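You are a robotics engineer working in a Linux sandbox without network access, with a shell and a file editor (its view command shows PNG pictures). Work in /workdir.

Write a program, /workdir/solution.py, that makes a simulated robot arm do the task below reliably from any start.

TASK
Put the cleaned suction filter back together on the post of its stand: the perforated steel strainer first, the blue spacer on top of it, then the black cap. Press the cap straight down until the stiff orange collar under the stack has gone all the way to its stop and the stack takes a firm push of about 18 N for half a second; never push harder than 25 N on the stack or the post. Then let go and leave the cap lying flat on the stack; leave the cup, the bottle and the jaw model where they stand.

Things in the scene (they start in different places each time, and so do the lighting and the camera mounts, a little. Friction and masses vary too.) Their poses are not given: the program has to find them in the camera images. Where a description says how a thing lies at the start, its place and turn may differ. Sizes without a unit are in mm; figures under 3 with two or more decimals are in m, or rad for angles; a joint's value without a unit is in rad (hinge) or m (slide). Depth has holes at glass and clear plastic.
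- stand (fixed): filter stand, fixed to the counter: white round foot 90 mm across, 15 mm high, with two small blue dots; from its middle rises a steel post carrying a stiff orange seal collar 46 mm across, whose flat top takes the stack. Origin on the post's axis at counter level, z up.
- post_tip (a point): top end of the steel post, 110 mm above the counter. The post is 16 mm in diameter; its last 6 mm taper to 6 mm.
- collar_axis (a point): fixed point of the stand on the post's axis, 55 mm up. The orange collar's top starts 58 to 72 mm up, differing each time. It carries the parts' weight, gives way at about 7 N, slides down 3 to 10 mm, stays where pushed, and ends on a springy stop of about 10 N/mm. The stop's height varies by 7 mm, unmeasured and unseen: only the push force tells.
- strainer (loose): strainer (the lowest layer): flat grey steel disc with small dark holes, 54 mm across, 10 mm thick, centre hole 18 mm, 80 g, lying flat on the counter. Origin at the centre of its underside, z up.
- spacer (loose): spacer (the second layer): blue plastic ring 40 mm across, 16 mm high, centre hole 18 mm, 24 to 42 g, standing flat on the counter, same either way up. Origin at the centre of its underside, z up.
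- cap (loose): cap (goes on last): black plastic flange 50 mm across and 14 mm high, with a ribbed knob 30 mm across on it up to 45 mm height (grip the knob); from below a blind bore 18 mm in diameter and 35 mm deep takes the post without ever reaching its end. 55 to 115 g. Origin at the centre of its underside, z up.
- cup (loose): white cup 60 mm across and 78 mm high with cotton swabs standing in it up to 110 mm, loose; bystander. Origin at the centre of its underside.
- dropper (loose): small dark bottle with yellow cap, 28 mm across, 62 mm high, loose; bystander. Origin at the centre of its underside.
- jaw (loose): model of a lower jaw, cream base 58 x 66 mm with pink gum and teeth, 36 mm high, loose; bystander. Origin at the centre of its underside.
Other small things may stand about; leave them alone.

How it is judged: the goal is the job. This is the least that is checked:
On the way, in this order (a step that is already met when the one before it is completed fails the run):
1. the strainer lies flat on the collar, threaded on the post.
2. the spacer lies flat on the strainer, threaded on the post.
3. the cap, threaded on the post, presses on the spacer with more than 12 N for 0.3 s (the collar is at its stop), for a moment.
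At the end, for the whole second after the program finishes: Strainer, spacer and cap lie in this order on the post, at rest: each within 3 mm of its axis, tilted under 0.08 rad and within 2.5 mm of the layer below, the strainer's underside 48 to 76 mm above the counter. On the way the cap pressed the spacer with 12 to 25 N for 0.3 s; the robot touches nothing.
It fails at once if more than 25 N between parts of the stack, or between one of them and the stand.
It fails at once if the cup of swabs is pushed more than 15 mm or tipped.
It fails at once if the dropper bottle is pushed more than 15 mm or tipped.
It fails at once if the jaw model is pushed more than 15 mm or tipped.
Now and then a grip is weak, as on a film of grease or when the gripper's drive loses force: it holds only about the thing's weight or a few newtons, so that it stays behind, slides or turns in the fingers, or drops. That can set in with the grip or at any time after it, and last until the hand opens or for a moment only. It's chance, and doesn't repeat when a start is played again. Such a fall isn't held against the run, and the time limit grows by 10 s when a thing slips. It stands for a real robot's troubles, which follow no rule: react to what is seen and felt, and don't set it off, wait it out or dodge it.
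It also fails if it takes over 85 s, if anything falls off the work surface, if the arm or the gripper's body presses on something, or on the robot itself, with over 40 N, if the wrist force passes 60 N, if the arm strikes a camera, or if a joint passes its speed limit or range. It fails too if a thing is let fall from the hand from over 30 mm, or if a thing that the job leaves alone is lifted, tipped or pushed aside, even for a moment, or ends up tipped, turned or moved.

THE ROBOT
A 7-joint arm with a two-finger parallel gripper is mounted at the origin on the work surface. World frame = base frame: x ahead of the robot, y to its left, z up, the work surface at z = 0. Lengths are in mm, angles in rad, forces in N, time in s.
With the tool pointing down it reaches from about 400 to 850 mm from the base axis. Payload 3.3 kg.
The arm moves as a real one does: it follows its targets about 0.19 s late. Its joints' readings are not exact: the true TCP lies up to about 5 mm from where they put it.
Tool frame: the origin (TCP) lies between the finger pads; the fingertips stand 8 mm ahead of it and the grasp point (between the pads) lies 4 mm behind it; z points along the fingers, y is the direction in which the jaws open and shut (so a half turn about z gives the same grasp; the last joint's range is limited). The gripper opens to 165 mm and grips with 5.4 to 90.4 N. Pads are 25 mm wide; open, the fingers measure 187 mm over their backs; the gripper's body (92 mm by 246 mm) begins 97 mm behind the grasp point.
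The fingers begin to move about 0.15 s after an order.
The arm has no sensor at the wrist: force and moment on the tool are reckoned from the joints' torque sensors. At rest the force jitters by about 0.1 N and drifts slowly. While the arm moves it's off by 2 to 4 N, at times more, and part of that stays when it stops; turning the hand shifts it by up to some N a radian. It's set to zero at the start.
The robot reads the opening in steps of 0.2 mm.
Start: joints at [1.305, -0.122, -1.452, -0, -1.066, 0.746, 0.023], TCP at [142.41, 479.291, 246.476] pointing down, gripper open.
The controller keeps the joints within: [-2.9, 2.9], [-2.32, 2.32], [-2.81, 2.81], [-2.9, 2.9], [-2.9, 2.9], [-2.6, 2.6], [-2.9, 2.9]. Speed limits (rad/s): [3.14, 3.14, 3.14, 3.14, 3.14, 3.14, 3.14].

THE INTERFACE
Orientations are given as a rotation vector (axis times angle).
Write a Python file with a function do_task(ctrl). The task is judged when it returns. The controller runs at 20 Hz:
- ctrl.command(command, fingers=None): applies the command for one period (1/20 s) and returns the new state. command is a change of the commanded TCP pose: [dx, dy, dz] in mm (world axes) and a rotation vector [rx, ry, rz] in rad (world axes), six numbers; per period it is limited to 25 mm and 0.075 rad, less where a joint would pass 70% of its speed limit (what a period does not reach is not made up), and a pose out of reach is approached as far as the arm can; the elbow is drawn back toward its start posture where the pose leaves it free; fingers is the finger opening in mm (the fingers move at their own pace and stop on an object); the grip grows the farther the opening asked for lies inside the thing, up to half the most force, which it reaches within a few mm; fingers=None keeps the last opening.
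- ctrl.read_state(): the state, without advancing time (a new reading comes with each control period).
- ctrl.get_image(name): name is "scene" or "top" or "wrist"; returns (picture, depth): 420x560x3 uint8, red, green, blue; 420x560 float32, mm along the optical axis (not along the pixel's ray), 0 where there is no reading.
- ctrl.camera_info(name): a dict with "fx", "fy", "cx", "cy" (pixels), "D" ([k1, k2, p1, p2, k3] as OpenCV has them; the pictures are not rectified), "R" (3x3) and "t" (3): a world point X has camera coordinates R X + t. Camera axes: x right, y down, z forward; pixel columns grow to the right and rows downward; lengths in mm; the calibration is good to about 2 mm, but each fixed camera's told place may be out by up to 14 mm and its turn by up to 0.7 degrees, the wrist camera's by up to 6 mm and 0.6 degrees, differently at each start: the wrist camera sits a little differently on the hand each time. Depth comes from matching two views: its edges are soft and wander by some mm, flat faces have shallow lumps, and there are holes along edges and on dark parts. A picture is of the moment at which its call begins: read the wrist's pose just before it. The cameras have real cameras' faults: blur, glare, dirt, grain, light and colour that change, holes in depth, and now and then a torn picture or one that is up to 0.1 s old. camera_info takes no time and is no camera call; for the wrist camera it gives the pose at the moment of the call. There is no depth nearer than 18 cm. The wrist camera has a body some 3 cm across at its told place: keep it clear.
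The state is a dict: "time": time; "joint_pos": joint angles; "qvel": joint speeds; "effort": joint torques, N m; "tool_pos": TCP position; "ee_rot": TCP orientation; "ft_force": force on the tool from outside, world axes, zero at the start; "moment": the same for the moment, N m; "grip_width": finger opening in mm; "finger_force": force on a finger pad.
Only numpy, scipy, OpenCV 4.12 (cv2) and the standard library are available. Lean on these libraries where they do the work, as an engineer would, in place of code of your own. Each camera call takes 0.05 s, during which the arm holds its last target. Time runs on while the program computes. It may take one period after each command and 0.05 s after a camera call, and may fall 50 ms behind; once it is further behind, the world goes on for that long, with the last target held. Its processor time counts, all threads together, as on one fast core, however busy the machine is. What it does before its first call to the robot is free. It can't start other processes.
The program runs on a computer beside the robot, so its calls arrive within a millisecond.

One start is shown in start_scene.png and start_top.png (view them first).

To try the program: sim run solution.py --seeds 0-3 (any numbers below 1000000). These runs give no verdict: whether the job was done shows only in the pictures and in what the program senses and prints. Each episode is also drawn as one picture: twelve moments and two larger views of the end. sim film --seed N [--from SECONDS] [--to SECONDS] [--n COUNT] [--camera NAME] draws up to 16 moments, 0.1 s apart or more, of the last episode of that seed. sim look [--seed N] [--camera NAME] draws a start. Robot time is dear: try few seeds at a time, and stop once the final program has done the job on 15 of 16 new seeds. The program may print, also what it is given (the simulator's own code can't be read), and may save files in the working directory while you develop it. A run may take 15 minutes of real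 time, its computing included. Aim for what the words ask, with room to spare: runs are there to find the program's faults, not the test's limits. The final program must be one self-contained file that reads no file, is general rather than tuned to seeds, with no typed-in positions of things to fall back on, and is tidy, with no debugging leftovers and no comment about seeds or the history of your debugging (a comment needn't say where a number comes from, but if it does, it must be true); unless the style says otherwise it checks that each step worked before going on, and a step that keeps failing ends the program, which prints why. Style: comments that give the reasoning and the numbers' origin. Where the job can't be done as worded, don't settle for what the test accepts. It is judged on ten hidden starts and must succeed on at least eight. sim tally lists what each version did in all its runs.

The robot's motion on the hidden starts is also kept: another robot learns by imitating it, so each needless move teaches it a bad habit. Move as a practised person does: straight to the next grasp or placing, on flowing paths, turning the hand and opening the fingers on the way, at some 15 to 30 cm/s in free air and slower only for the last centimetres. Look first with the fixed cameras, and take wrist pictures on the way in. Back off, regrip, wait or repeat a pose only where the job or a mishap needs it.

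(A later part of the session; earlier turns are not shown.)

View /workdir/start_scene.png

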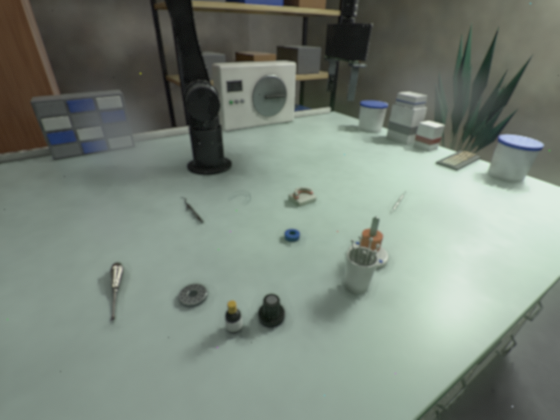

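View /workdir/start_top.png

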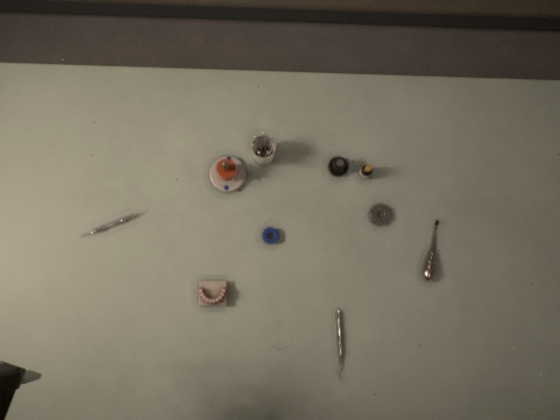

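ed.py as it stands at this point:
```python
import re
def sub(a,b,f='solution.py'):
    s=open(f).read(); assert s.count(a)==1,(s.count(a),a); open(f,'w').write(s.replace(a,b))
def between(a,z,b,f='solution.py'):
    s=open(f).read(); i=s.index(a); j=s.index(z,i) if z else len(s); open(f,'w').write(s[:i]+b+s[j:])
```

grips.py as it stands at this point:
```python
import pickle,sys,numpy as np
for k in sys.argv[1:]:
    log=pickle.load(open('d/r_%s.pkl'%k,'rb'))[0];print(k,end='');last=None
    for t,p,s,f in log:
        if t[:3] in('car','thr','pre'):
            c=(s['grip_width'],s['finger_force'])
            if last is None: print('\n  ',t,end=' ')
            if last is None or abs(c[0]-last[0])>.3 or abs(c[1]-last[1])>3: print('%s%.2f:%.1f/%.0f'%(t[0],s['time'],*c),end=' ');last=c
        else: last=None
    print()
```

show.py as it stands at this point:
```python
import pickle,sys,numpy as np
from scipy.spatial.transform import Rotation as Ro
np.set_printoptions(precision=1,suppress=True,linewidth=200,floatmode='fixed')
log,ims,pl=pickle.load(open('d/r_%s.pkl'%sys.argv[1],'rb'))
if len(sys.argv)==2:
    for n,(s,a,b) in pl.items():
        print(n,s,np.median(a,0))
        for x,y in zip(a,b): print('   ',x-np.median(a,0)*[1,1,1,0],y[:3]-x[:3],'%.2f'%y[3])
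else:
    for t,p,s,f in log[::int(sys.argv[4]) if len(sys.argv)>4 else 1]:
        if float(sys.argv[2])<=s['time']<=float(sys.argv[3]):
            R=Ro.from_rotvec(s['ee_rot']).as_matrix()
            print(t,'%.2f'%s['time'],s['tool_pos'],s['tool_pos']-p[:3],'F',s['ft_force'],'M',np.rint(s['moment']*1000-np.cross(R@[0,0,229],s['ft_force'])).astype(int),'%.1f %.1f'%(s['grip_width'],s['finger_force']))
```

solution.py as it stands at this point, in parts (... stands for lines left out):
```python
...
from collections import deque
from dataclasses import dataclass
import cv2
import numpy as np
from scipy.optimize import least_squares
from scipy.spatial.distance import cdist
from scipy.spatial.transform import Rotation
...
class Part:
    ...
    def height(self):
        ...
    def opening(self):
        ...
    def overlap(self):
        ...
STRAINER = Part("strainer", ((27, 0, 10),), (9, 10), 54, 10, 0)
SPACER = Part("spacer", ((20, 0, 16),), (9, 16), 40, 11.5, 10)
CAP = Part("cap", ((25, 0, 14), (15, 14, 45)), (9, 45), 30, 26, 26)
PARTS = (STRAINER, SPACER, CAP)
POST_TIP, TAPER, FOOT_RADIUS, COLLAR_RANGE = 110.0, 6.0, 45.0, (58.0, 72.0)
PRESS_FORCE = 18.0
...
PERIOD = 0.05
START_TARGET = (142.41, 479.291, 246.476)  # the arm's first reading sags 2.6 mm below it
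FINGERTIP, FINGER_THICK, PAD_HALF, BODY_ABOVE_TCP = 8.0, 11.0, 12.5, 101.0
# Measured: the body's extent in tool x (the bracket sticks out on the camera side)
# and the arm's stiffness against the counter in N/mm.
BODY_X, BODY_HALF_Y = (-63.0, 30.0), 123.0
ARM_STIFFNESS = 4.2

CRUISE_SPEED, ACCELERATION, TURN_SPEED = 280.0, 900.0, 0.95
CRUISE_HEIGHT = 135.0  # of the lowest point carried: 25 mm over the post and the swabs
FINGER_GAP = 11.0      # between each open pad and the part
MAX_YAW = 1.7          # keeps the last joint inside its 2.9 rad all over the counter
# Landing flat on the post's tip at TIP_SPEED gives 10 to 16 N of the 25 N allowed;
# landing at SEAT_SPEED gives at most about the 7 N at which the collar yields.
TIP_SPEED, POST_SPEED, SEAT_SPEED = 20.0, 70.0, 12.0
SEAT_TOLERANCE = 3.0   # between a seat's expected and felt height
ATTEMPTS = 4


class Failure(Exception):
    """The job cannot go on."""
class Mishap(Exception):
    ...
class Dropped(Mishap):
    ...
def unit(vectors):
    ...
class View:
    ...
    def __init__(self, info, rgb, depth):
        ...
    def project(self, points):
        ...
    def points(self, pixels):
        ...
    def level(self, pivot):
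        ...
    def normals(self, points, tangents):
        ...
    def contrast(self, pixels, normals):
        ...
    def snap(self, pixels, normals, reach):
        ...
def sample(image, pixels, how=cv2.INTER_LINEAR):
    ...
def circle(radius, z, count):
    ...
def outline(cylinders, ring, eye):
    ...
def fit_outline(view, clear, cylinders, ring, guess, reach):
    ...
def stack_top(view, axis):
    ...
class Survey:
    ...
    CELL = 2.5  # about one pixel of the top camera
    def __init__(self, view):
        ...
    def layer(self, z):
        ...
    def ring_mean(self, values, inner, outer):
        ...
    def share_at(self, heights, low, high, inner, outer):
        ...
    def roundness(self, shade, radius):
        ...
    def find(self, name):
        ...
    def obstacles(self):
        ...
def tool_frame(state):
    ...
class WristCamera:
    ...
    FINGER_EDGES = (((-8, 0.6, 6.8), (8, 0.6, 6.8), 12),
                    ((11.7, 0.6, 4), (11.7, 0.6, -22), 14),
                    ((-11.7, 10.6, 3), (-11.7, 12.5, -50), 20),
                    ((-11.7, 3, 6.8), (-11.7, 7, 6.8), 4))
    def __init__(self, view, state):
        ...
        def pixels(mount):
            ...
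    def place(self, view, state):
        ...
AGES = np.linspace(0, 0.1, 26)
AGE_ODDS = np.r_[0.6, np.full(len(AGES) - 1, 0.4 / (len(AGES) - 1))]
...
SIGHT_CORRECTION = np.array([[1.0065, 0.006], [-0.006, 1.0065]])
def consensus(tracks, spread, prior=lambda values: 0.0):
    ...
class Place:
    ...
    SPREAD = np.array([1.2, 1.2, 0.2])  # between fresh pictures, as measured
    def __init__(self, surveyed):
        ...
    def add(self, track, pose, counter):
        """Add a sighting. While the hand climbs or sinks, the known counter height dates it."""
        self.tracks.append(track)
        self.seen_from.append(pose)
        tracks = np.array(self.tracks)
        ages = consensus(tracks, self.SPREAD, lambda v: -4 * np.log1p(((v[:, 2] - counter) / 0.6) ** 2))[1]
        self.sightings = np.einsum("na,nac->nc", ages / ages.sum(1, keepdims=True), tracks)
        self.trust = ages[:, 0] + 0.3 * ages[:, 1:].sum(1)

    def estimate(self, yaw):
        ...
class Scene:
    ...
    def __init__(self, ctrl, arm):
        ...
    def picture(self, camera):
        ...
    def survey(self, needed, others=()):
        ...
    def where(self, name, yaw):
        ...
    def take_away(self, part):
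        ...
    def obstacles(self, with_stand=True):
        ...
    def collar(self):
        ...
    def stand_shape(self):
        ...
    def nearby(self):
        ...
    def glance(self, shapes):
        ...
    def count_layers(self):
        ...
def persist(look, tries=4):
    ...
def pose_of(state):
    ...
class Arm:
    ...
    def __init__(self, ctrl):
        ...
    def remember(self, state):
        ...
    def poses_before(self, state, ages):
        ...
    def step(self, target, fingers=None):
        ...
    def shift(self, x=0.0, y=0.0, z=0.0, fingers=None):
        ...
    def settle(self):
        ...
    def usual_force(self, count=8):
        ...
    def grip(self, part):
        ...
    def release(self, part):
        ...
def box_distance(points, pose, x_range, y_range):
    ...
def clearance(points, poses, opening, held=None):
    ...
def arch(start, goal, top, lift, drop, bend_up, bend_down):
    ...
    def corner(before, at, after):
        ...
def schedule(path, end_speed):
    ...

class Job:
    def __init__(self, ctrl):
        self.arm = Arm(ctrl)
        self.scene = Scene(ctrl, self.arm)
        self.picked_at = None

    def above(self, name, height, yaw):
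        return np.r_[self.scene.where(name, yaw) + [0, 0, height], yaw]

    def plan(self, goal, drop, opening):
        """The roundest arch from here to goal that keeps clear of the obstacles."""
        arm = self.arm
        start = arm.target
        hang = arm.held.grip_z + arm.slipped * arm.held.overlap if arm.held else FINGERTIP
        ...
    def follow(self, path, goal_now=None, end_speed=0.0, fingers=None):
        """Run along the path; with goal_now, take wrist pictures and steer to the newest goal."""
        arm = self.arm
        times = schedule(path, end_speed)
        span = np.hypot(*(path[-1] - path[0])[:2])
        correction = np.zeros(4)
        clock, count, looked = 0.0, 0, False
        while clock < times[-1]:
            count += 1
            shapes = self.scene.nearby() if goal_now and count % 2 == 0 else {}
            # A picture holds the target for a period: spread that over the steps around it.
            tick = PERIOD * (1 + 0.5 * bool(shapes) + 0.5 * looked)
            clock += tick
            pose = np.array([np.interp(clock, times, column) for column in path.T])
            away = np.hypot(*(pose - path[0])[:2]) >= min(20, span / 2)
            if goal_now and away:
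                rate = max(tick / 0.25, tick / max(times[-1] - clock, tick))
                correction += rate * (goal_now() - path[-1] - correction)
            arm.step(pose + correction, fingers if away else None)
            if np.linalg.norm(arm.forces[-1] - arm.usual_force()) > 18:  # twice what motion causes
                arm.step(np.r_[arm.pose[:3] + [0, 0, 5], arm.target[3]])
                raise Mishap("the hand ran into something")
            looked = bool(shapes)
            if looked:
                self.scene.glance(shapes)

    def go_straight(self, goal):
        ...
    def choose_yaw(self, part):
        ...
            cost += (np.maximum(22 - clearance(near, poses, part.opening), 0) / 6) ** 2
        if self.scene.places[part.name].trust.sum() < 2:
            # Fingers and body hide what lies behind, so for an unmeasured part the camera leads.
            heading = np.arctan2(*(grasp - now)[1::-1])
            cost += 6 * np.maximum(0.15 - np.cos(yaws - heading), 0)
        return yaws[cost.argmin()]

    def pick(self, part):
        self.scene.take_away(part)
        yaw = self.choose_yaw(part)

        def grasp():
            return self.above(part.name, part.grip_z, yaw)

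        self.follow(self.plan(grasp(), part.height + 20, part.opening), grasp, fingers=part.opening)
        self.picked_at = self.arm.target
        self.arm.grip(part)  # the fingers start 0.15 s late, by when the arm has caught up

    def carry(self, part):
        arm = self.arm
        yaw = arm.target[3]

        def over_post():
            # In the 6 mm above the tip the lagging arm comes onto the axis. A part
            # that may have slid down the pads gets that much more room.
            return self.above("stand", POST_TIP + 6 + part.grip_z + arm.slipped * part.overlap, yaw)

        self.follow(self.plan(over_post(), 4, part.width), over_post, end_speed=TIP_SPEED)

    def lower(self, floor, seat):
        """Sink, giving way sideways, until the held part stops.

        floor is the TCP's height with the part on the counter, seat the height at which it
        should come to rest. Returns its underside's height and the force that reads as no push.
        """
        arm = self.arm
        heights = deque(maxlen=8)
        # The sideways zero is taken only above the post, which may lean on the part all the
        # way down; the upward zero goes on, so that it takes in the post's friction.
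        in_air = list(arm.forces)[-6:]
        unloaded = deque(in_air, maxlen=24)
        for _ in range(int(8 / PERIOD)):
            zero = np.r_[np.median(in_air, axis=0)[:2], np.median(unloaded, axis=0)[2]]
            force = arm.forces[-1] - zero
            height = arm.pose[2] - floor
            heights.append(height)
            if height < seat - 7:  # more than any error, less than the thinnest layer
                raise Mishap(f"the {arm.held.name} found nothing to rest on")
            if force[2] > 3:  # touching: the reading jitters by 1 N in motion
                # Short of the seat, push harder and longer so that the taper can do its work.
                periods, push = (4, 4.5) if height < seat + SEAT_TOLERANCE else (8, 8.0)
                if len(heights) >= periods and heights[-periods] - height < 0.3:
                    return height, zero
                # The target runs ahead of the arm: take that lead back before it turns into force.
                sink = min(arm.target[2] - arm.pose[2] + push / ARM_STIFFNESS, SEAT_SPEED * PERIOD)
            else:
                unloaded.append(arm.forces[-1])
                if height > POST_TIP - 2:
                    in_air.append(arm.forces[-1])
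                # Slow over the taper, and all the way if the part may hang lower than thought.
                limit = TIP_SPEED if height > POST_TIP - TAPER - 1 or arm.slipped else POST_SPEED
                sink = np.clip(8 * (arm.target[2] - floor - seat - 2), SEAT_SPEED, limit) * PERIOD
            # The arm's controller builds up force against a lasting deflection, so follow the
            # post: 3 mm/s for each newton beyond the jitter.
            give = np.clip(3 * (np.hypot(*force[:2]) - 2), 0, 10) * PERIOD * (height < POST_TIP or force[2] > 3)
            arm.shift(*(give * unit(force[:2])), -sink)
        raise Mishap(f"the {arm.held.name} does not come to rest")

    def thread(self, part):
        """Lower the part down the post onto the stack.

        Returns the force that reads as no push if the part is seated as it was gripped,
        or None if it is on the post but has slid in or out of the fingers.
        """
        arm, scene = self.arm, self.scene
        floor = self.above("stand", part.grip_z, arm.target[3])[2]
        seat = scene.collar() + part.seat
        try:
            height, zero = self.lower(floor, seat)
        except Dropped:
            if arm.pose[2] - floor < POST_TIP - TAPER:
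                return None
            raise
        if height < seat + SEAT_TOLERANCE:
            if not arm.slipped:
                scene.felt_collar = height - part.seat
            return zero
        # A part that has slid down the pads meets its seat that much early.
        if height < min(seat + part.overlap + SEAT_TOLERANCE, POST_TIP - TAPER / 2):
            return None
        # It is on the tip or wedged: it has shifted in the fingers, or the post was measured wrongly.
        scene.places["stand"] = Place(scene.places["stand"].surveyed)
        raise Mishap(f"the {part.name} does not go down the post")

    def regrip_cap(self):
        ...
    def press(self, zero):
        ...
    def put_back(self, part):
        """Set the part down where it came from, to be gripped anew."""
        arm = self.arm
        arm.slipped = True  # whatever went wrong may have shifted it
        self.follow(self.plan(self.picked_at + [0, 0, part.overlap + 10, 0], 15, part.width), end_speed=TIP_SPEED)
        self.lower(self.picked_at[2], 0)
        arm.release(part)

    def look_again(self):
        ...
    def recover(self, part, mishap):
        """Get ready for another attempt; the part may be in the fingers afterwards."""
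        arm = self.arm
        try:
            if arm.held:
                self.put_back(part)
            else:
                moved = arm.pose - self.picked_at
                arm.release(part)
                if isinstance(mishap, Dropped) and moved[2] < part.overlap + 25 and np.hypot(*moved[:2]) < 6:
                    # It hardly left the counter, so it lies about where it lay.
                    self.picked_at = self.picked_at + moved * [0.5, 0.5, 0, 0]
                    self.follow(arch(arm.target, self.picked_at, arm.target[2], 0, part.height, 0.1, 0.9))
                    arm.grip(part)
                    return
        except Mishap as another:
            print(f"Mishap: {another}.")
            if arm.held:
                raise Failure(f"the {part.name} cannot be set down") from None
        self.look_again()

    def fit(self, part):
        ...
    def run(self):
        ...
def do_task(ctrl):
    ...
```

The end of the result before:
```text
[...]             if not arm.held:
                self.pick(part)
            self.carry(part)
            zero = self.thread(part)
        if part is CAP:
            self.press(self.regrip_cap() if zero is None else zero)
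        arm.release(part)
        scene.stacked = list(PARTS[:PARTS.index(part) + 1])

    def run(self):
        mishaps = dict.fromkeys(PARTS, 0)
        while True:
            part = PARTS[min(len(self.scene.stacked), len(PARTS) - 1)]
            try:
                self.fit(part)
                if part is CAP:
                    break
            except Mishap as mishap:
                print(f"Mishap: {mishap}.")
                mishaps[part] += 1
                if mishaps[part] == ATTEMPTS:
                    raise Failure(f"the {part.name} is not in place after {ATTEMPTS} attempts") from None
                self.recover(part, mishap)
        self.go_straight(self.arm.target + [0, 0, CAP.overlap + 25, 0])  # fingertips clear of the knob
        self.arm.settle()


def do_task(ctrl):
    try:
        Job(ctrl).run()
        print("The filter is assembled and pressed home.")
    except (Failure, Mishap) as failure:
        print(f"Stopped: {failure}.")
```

```bash
cd /workdir; python3 - <<'E'
from ed import *
sub("""                # Short of the seat, push harder and longer so that the taper can do its work.
                periods, push = (4, 4.5) if height < seat + SEAT_TOLERANCE else (8, 8.0)
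""","""                # Push harder and longer for the taper to do its work; below it, stay
                # under the 7 N at which the collar gives way.
                periods, push = (8, 8.0) if at_tip else (4, 4.5)
""")
sub("""            heights.append(height)
""","""            heights.append(height)
            at_tip = height > POST_TIP - TAPER - 1
""")
sub("TIP_SPEED if height > POST_TIP - TAPER - 1 or","TIP_SPEED if at_tip or")
sub("20.0, 70.0, 12.0","20.0, 60.0, 12.0")
sub("            if not arm.slipped:\n","            if height < seat or not arm.slipped:  # a slid part makes the seat feel too high\n")
sub("""                moved = arm.pose - self.picked_at
""","""                moved = arm.pose - self.picked_at if isinstance(mishap, Dropped) else None
""")
sub("if isinstance(mishap, Dropped) and moved[2]","if moved is not None and moved[2]")
sub("""        self.follow(self.plan(self.picked_at + [0, 0, part.overlap + 10, 0], 15, part.width), end_speed=TIP_SPEED)
""","""        over_counter = self.picked_at + [0, 0, part.overlap + 10, 0]
        self.follow(self.plan(over_counter, 15, part.width), end_speed=TIP_SPEED)
""")
sub("CRUISE_SPEED, ACCELERATION,","# A step beside a picture covers 1.5 periods, and must stay within 25 mm and 0.075 rad.\nCRUISE_SPEED, ACCELERATION,")
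sub("        self.trust = ages[:, 0] + 0.3 * ages[:, 1:].sum(1)","        self.trust = ages[:, 0] + 0.3 * ages[:, 1:].sum(1)  # a stale picture's age is only estimated")
sub("""    def above(self, name, height, yaw):
""","""    def above(self, name, height, yaw):
        \"\"\"The pose on a thing's axis, this high over the counter.\"\"\"
""")
sub("""    def pick(self, part):
""","""    def pick(self, part):
        \"\"\"Go to the part, turning the hand and setting the fingers on the way, and grip it.\"\"\"
""")
sub("""    def carry(self, part):
""","""    def carry(self, part):
        \"\"\"Bring the part over the post without turning, so that camera errors at both ends cancel.\"\"\"
""")
sub("""            if goal_now and away:
""","""            if goal_now and away:  # ease toward a corrected goal in 0.25 s, or by the path's end
""")
E
cat > inj_c.py <<'E'
_PLAN={'strainer':('thread',92),'spacer':('none',0),'cap':('thread',128)}
def _inject(r,f):
    if f is not None: r.lastf=f
    d=r.__dict__.setdefault('done',{}); a=r.job and r.job.arm
    if getattr(r,'left',0):
        r.left-=1; return r.wide if r.left else r.lastf
    if a and a.held and a.held.name not in d:
        tag,z=_PLAN[a.held.name]; h=a.pose[2]-a.held.grip_z
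        if a.held is CAP: a.slipped=True; z=160
        if r.tag.startswith(tag) and h<z:
            d[a.held.name]=1; r.left=4; r.wide=a.held.width+3; return r.wide
    return f
def _setup(r):
    ab=Job.above
    def above(self,name,h,yaw):
        p=ab(self,name,h,yaw)
        if r.tag.startswith('put_back'): r.fixed=1
        if name=='stand' and self.arm.held is SPACER and not hasattr(r,'fixed'): p[:2]+=(8,5)
        return p
    Job.above=above
E
cat solution.py wrap.py inj_c.py > dev_c.py; sim run dev_c.py --seeds 104
```

```text
seed 104: ran (37.88 s, 0.38 s of it while the program computed)
  peaks (forces smoothed over 0.04 s; joint_speed as a share of its limit): {'wrist_N': 17.98, 'joint_speed': 0.32}
  printed:
    Mishap: the spacer does not go down the post.
    Mishap: the cap slipped out of the fingers.
    The filter is assembled and pressed home.
    log 6169 seen collar 65.4 {'stand': 5.5, 'strainer': 3.0, 'spacer': 2.6, 'cap': 9.6}
    thread:str 1.9s d[0.1 0. ] z0.0 Fz7 Fxy2 | thread:spa 0.9s d[1.  0.7] z0.0 Fz7 Fxy2 | thread:spa 2.0s d[-0.2  0.1] z65.7 Fz5 Fxy3 | thread:cap 0.5s d[ 0.1 -0.5] z65.7 Fz3 Fxy2 | press 3.1s d[-0.1  0.4] z57.8 Fz19 Fxy4
    weak 22 ('thread:strainer', 7.93, 0.0) ('press', 33.09, 3.3)
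seed 104 drawn, picture: /workdir/pics/film_56_104.png
1 run
```

View /workdir/pics/film_56_104.png

```bash
cd /workdir; python3 grips.py 6169; python3 show.py 6169 31.7 36.2 3 | cut -d M -f1
```

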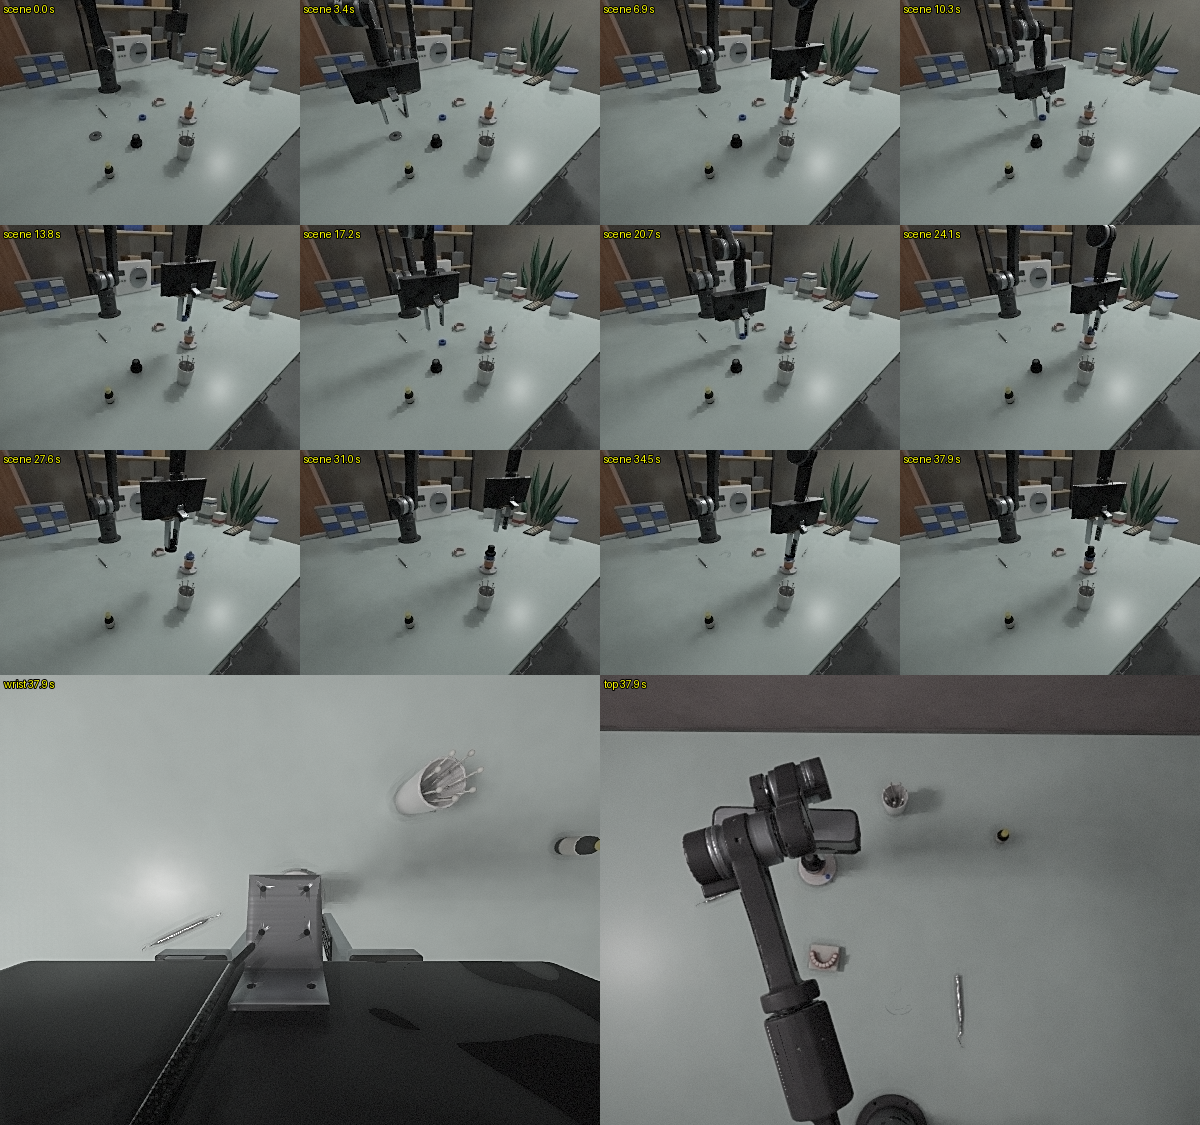

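```text
6169
   carry:strainer c4.23:52.4/45 t7.93:55.3/0 t7.98:56.4/0 t8.03:56.8/0 t8.13:52.1/46 t8.18:51.5/45 
   carry:spacer c10.78:38.4/45 
   carry:spacer c20.29:38.4/45 
   carry:cap c26.44:29.4/45 t28.39:31.7/0 t28.44:32.5/0 t28.49:32.9/0 t28.59:27.4/0 t28.64:22.6/0 
   press p32.44:29.4/45 p32.49:29.4/34 p32.54:29.6/6 p33.14:28.9/46 
run 31.84 [609.7 177.5 128.2] [-0.5  0.1  5.5] F [-1.9 -2.0  0.8] 
run 31.99 [610.1 177.6 123.9] [-0.1  0.2  1.1] F [-2.3 -1.0  0.4] 
run 32.14 [610.4 177.7 123.3] [0.2 0.3 0.5] F [-2.8 -2.2  1.0] 
run 32.29 [610.3 177.7 123.1] [0.1 0.3 0.4] F [-2.8 -2.2  1.8] 
press 32.44 [610.3 177.7 123.1] [0.1 0.4 0.9] F [-2.2 -1.7  2.9] 
press 32.59 [610.2 177.7 122.4] [0.0 0.4 1.7] F [-0.8 -1.5  2.1] 
press 32.74 [610.1 177.8 120.9] [-0.1  0.4  1.7] F [-1.9 -0.9  1.7] 
press 32.89 [610.0 177.8 119.4] [-0.2  0.4  1.7] F [-2.5 -0.4  2.4] 
press 33.04 [610.1 177.8 118.0] [-0.1  0.4  1.7] F [ 0.8 -1.9  1.4] 
press 33.19 [610.1 177.8 116.8] [-0.1  0.4  2.0] F [-0.6 -1.7  4.1] 
press 33.34 [610.1 177.8 116.1] [-0.1  0.4  2.9] F [-1.2 -2.4  6.1] 
press 33.49 [610.1 177.8 114.3] [-0.1  0.4  2.5] F [-1.5 -3.3  4.9] 
press 33.64 [610.1 177.8 112.4] [-0.1  0.4  2.1] F [ 0.1 -0.9  6.3] 
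press 33.79 [610.1 177.8 111.7] [-0.1  0.4  2.7] F [-2.1 -1.1  9.9] 
press 33.94 [610.2 177.8 111.3] [0.0 0.4 3.1] F [-3.3 -1.6 13.9] 
press 34.09 [610.3 177.8 111.1] [0.1 0.4 3.4] F [-3.9 -0.9 15.0] 
press 34.24 [610.3 177.8 110.9] [0.1 0.5 3.6] F [-4.0 -0.9 16.5] 
press 34.39 [610.3 177.8 110.8] [0.1 0.5 3.7] F [-5.1 -1.2 17.4] 
press 34.54 [610.4 177.8 110.7] [0.2 0.5 3.7] F [-5.1 -1.0 18.4] 
press 34.69 [610.4 177.8 110.7] [0.2 0.5 3.7] F [-5.3 -1.0 18.8] 
press 34.84 [610.4 177.8 110.7] [0.2 0.5 3.7] F [-5.3 -0.9 18.8] 
press 34.99 [610.4 177.8 110.7] [0.2 0.5 3.7] F [-5.3 -1.0 18.8] 
press 35.14 [610.4 177.8 110.7] [ 0.2  0.5 -1.2] F [-5.3 -0.9 18.6] 
press 35.29 [610.3 177.8 111.3] [ 0.1  0.4 -2.4] F [-3.0 -0.5 13.1] 
press 35.44 [610.1 177.8 111.8] [-0.1  0.4 -3.7] F [-2.5  1.0  8.3] 
run 35.59 [610.1 177.8 112.2] [-0.1  0.4 -3.3] F [-1.3  0.3  4.5] 
run 35.74 [609.4 177.5 112.2] [-0.7  0.1 -7.8] F [-0.8 -1.5 -1.0] 
run 35.89 [609.0 177.2 117.3] [ -1.2  -0.2 -25.1] F [ 0.4 -1.5 -3.8] 
run 36.04 [609.9 177.4 136.4] [ -0.3  -0.0 -24.6] F [-0.5 -0.7 -1.8] 
run 36.19 [611.0 177.7 156.5] [  0.8   0.3 -10.9] F [-2.3 -1.9  1.9]
```

```bash
cd /workdir; sim run solution.py --seeds 300-307 | grep -v "printed:" | sed 's/peaks (.*limit)://'
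cat > ends.py <<'E'
import cv2,sys,glob,numpy as np
T=[]
for s in sys.argv[1:]:
    im=cv2.imread(sorted(glob.glob('pics/film_*_%s.png'%s))[-1]);a=im[60:210,50:250];b=im[510:660,950:1150]
    d=np.clip(cv2.absdiff(cv2.GaussianBlur(a,(0,0),.7),cv2.GaussianBlur(b,(0,0),.7))*5.,0,255).astype('u1')
    t=cv2.resize(np.hstack([b,d]),None,fx=2.4,fy=2.4,interpolation=cv2.INTER_CUBIC);cv2.putText(t,s,(5,350),0,.8,(0,0,255),2);T.append(t)
cv2.imwrite('v.png',np.vstack([np.hstack(T[i:i+2]) for i in range(0,len(T),2)]))
E
python3 ends.py $(seq 300 307)
```

View /workdir/v.png

```text
seed 300: ran (24.13 s, 0.18 s of it while the program computed)
   {'wrist_N': 17.1, 'joint_speed': 0.41}
    The filter is assembled and pressed home.
seed 301: ran (25.99 s, 0.19 s of it while the program computed)
   {'wrist_N': 17.84, 'joint_speed': 0.33}
    The filter is assembled and pressed home.
seed 302: ran (45.2 s, 0.4 s of it while the program computed)
   {'wrist_N': 16.73, 'joint_speed': 0.2}
    Mishap: the strainer found nothing to rest on.
    Mishap: the strainer slipped out of the fingers.
    The filter is assembled and pressed home.
seed 303: ran (24.18 s, 0.18 s of it while the program computed)
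   {'wrist_N': 17.73, 'joint_speed': 0.27}
    The filter is assembled and pressed home.
seed 304: ran (26.88 s, 0.18 s of it while the program computed)
   {'wrist_N': 18.52, 'joint_speed': 0.33}
    The filter is assembled and pressed home.
seed 305: ran (25.55 s, 0.15 s of it while the program computed)
   {'wrist_N': 17.12, 'joint_speed': 0.23}
    The filter is assembled and pressed home.
seed 306: ran (24.8 s, 0.2 s of it while the program computed)
   {'wrist_N': 18.12, 'joint_speed': 0.25}
    The filter is assembled and pressed home.
seed 307: ran (27.59 s, 0.19 s of it while the program computed)
   {'wrist_N': 17.33, 'joint_speed': 0.21}
    The filter is assembled and pressed home.
seed 300 drawn, picture: /workdir/pics/film_64_300.png
seed 301 drawn, picture: /workdir/pics/film_64_301.png
seed 302 drawn, picture: /workdir/pics/film_64_302.png
seed 303 drawn, picture: /workdir/pics/film_64_303.png
seed 304 drawn, picture: /workdir/pics/film_64_304.png
seed 305 drawn, picture: /workdir/pics/film_64_305.png
seed 306 drawn, picture: /workdir/pics/film_64_306.png
seed 307 drawn, picture: /workdir/pics/film_64_307.png
8 run
```

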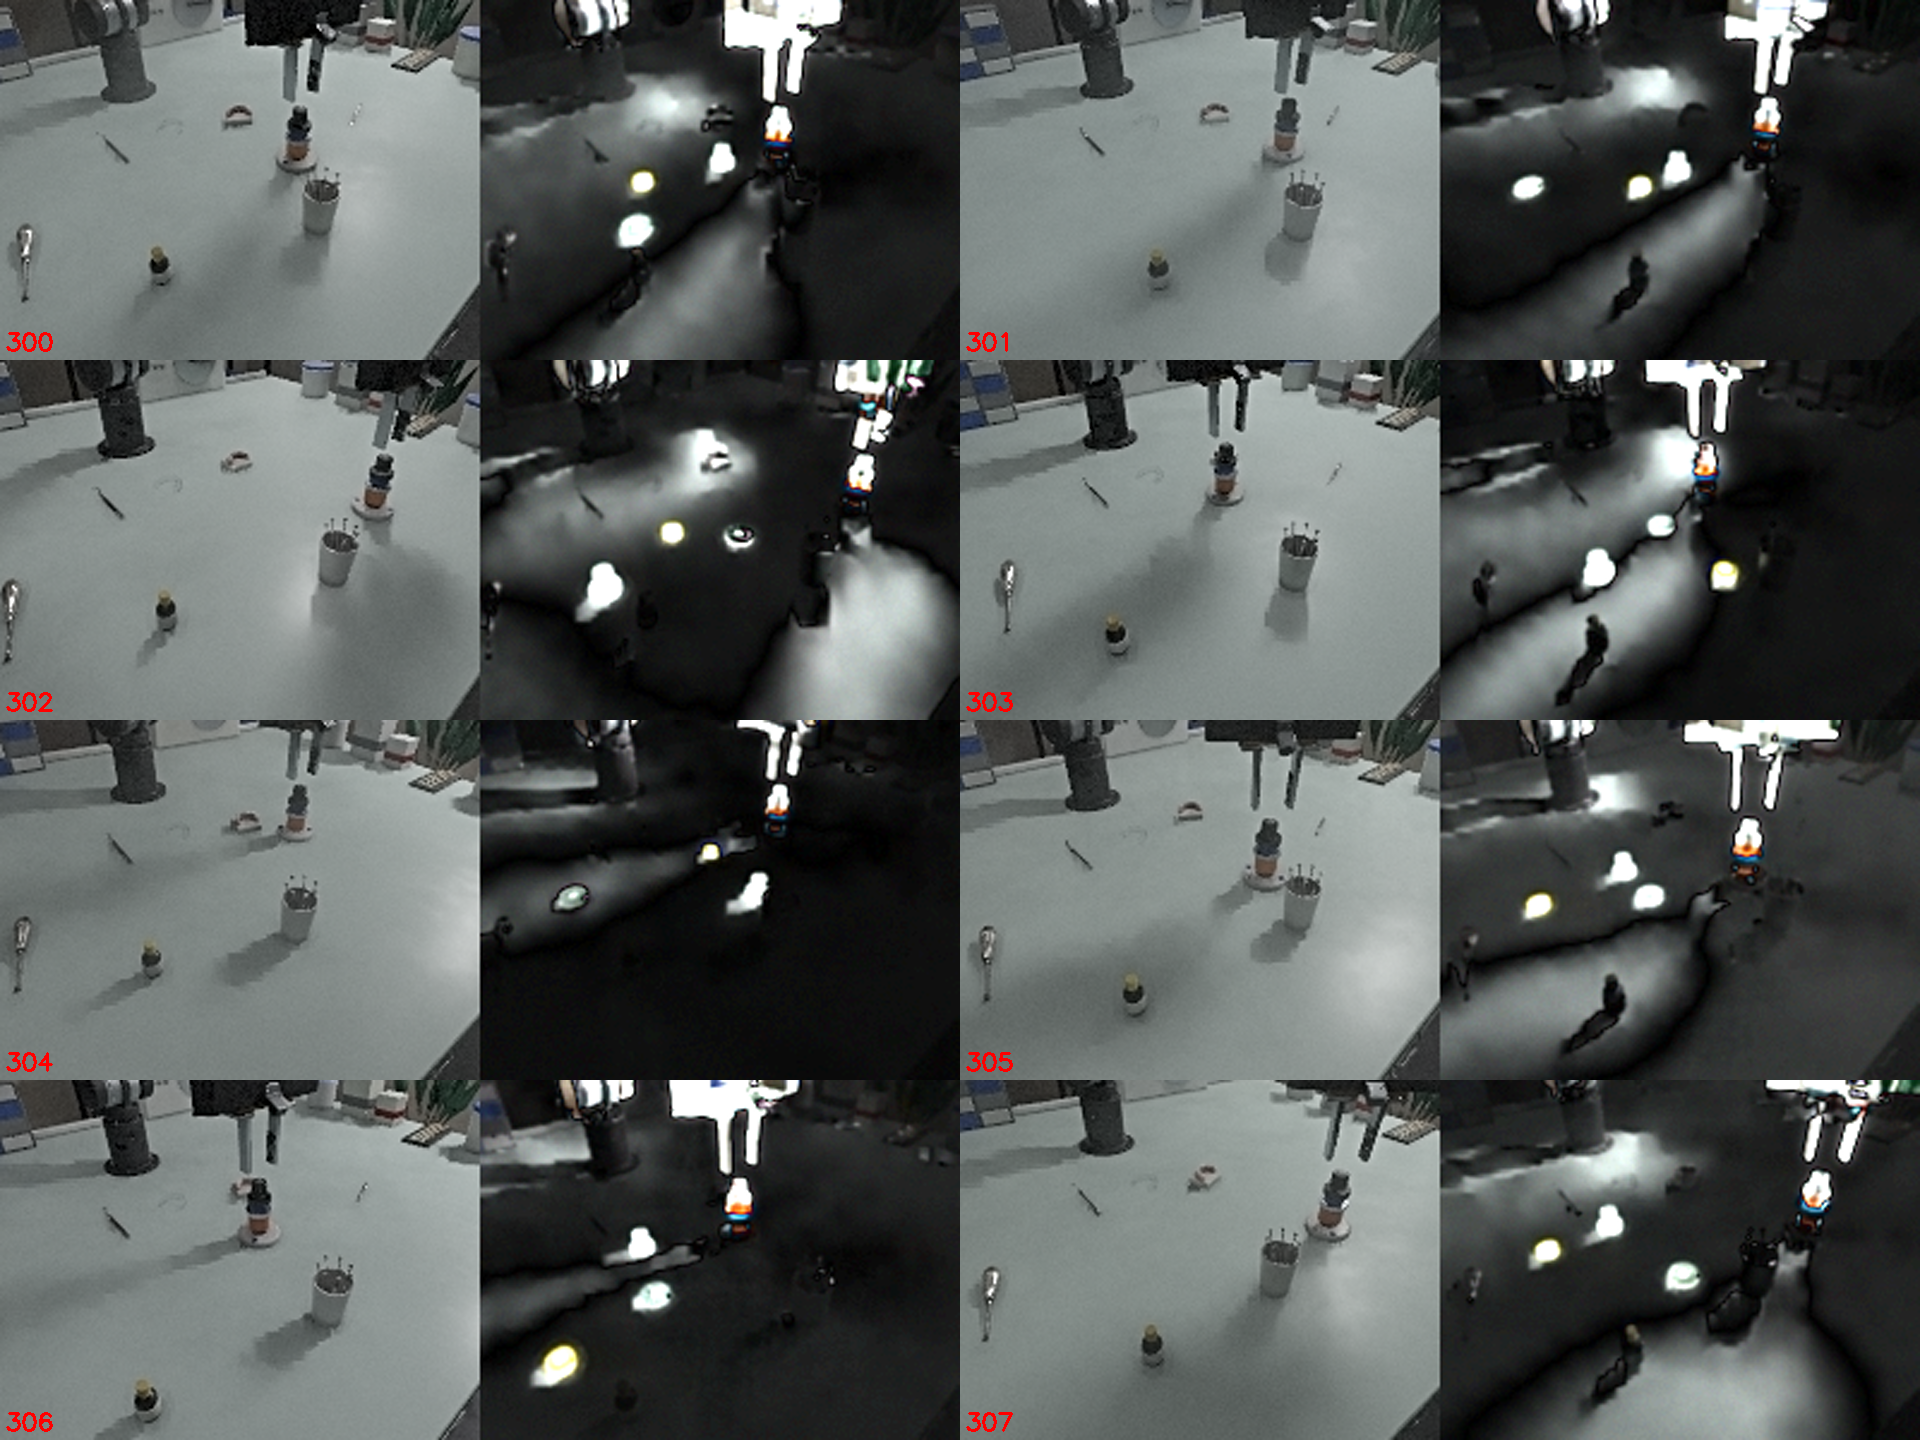

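```bash
cd /workdir; sim film --seed 302 --from 3 --to 27 --n 16 --camera scene; cp $(ls -t pics/part_*302* | head -1) v.png; cat solution.py wrap.py > dev.py; sim run dev.py --seeds 302
```

View /workdir/v.png

```text
picture: /workdir/pics/part_2_302.png
seed 302: ran (27.19 s, 0.19 s of it while the program computed)
  peaks (forces smoothed over 0.04 s; joint_speed as a share of its limit): {'wrist_N': 16.67, 'joint_speed': 0.2}
  printed:
    The filter is assembled and pressed home.
    log 1667 seen collar 64.0 {'stand': 7.9, 'strainer': 3.3, 'spacer': 4.8, 'cap': 8.7}
    thread:str 2.1s d[0.6 0.9] z64.3 Fz6 Fxy3 | thread:spa 2.5s d[0.2 0.3] z60.7 Fz6 Fxy3 | thread:cap 1.6s d[ 0.1 -0.3] z63.6 Fz5 Fxy2 | press 2.0s d[ 0.3 -0.4] z61.8 Fz18 Fxy4
    weak 12 ('thread:spacer', 14.64, 14.2) ('thread:spacer', 15.19, 3.4)
seed 302 drawn, picture: /workdir/pics/film_65_302.png
1 run
```

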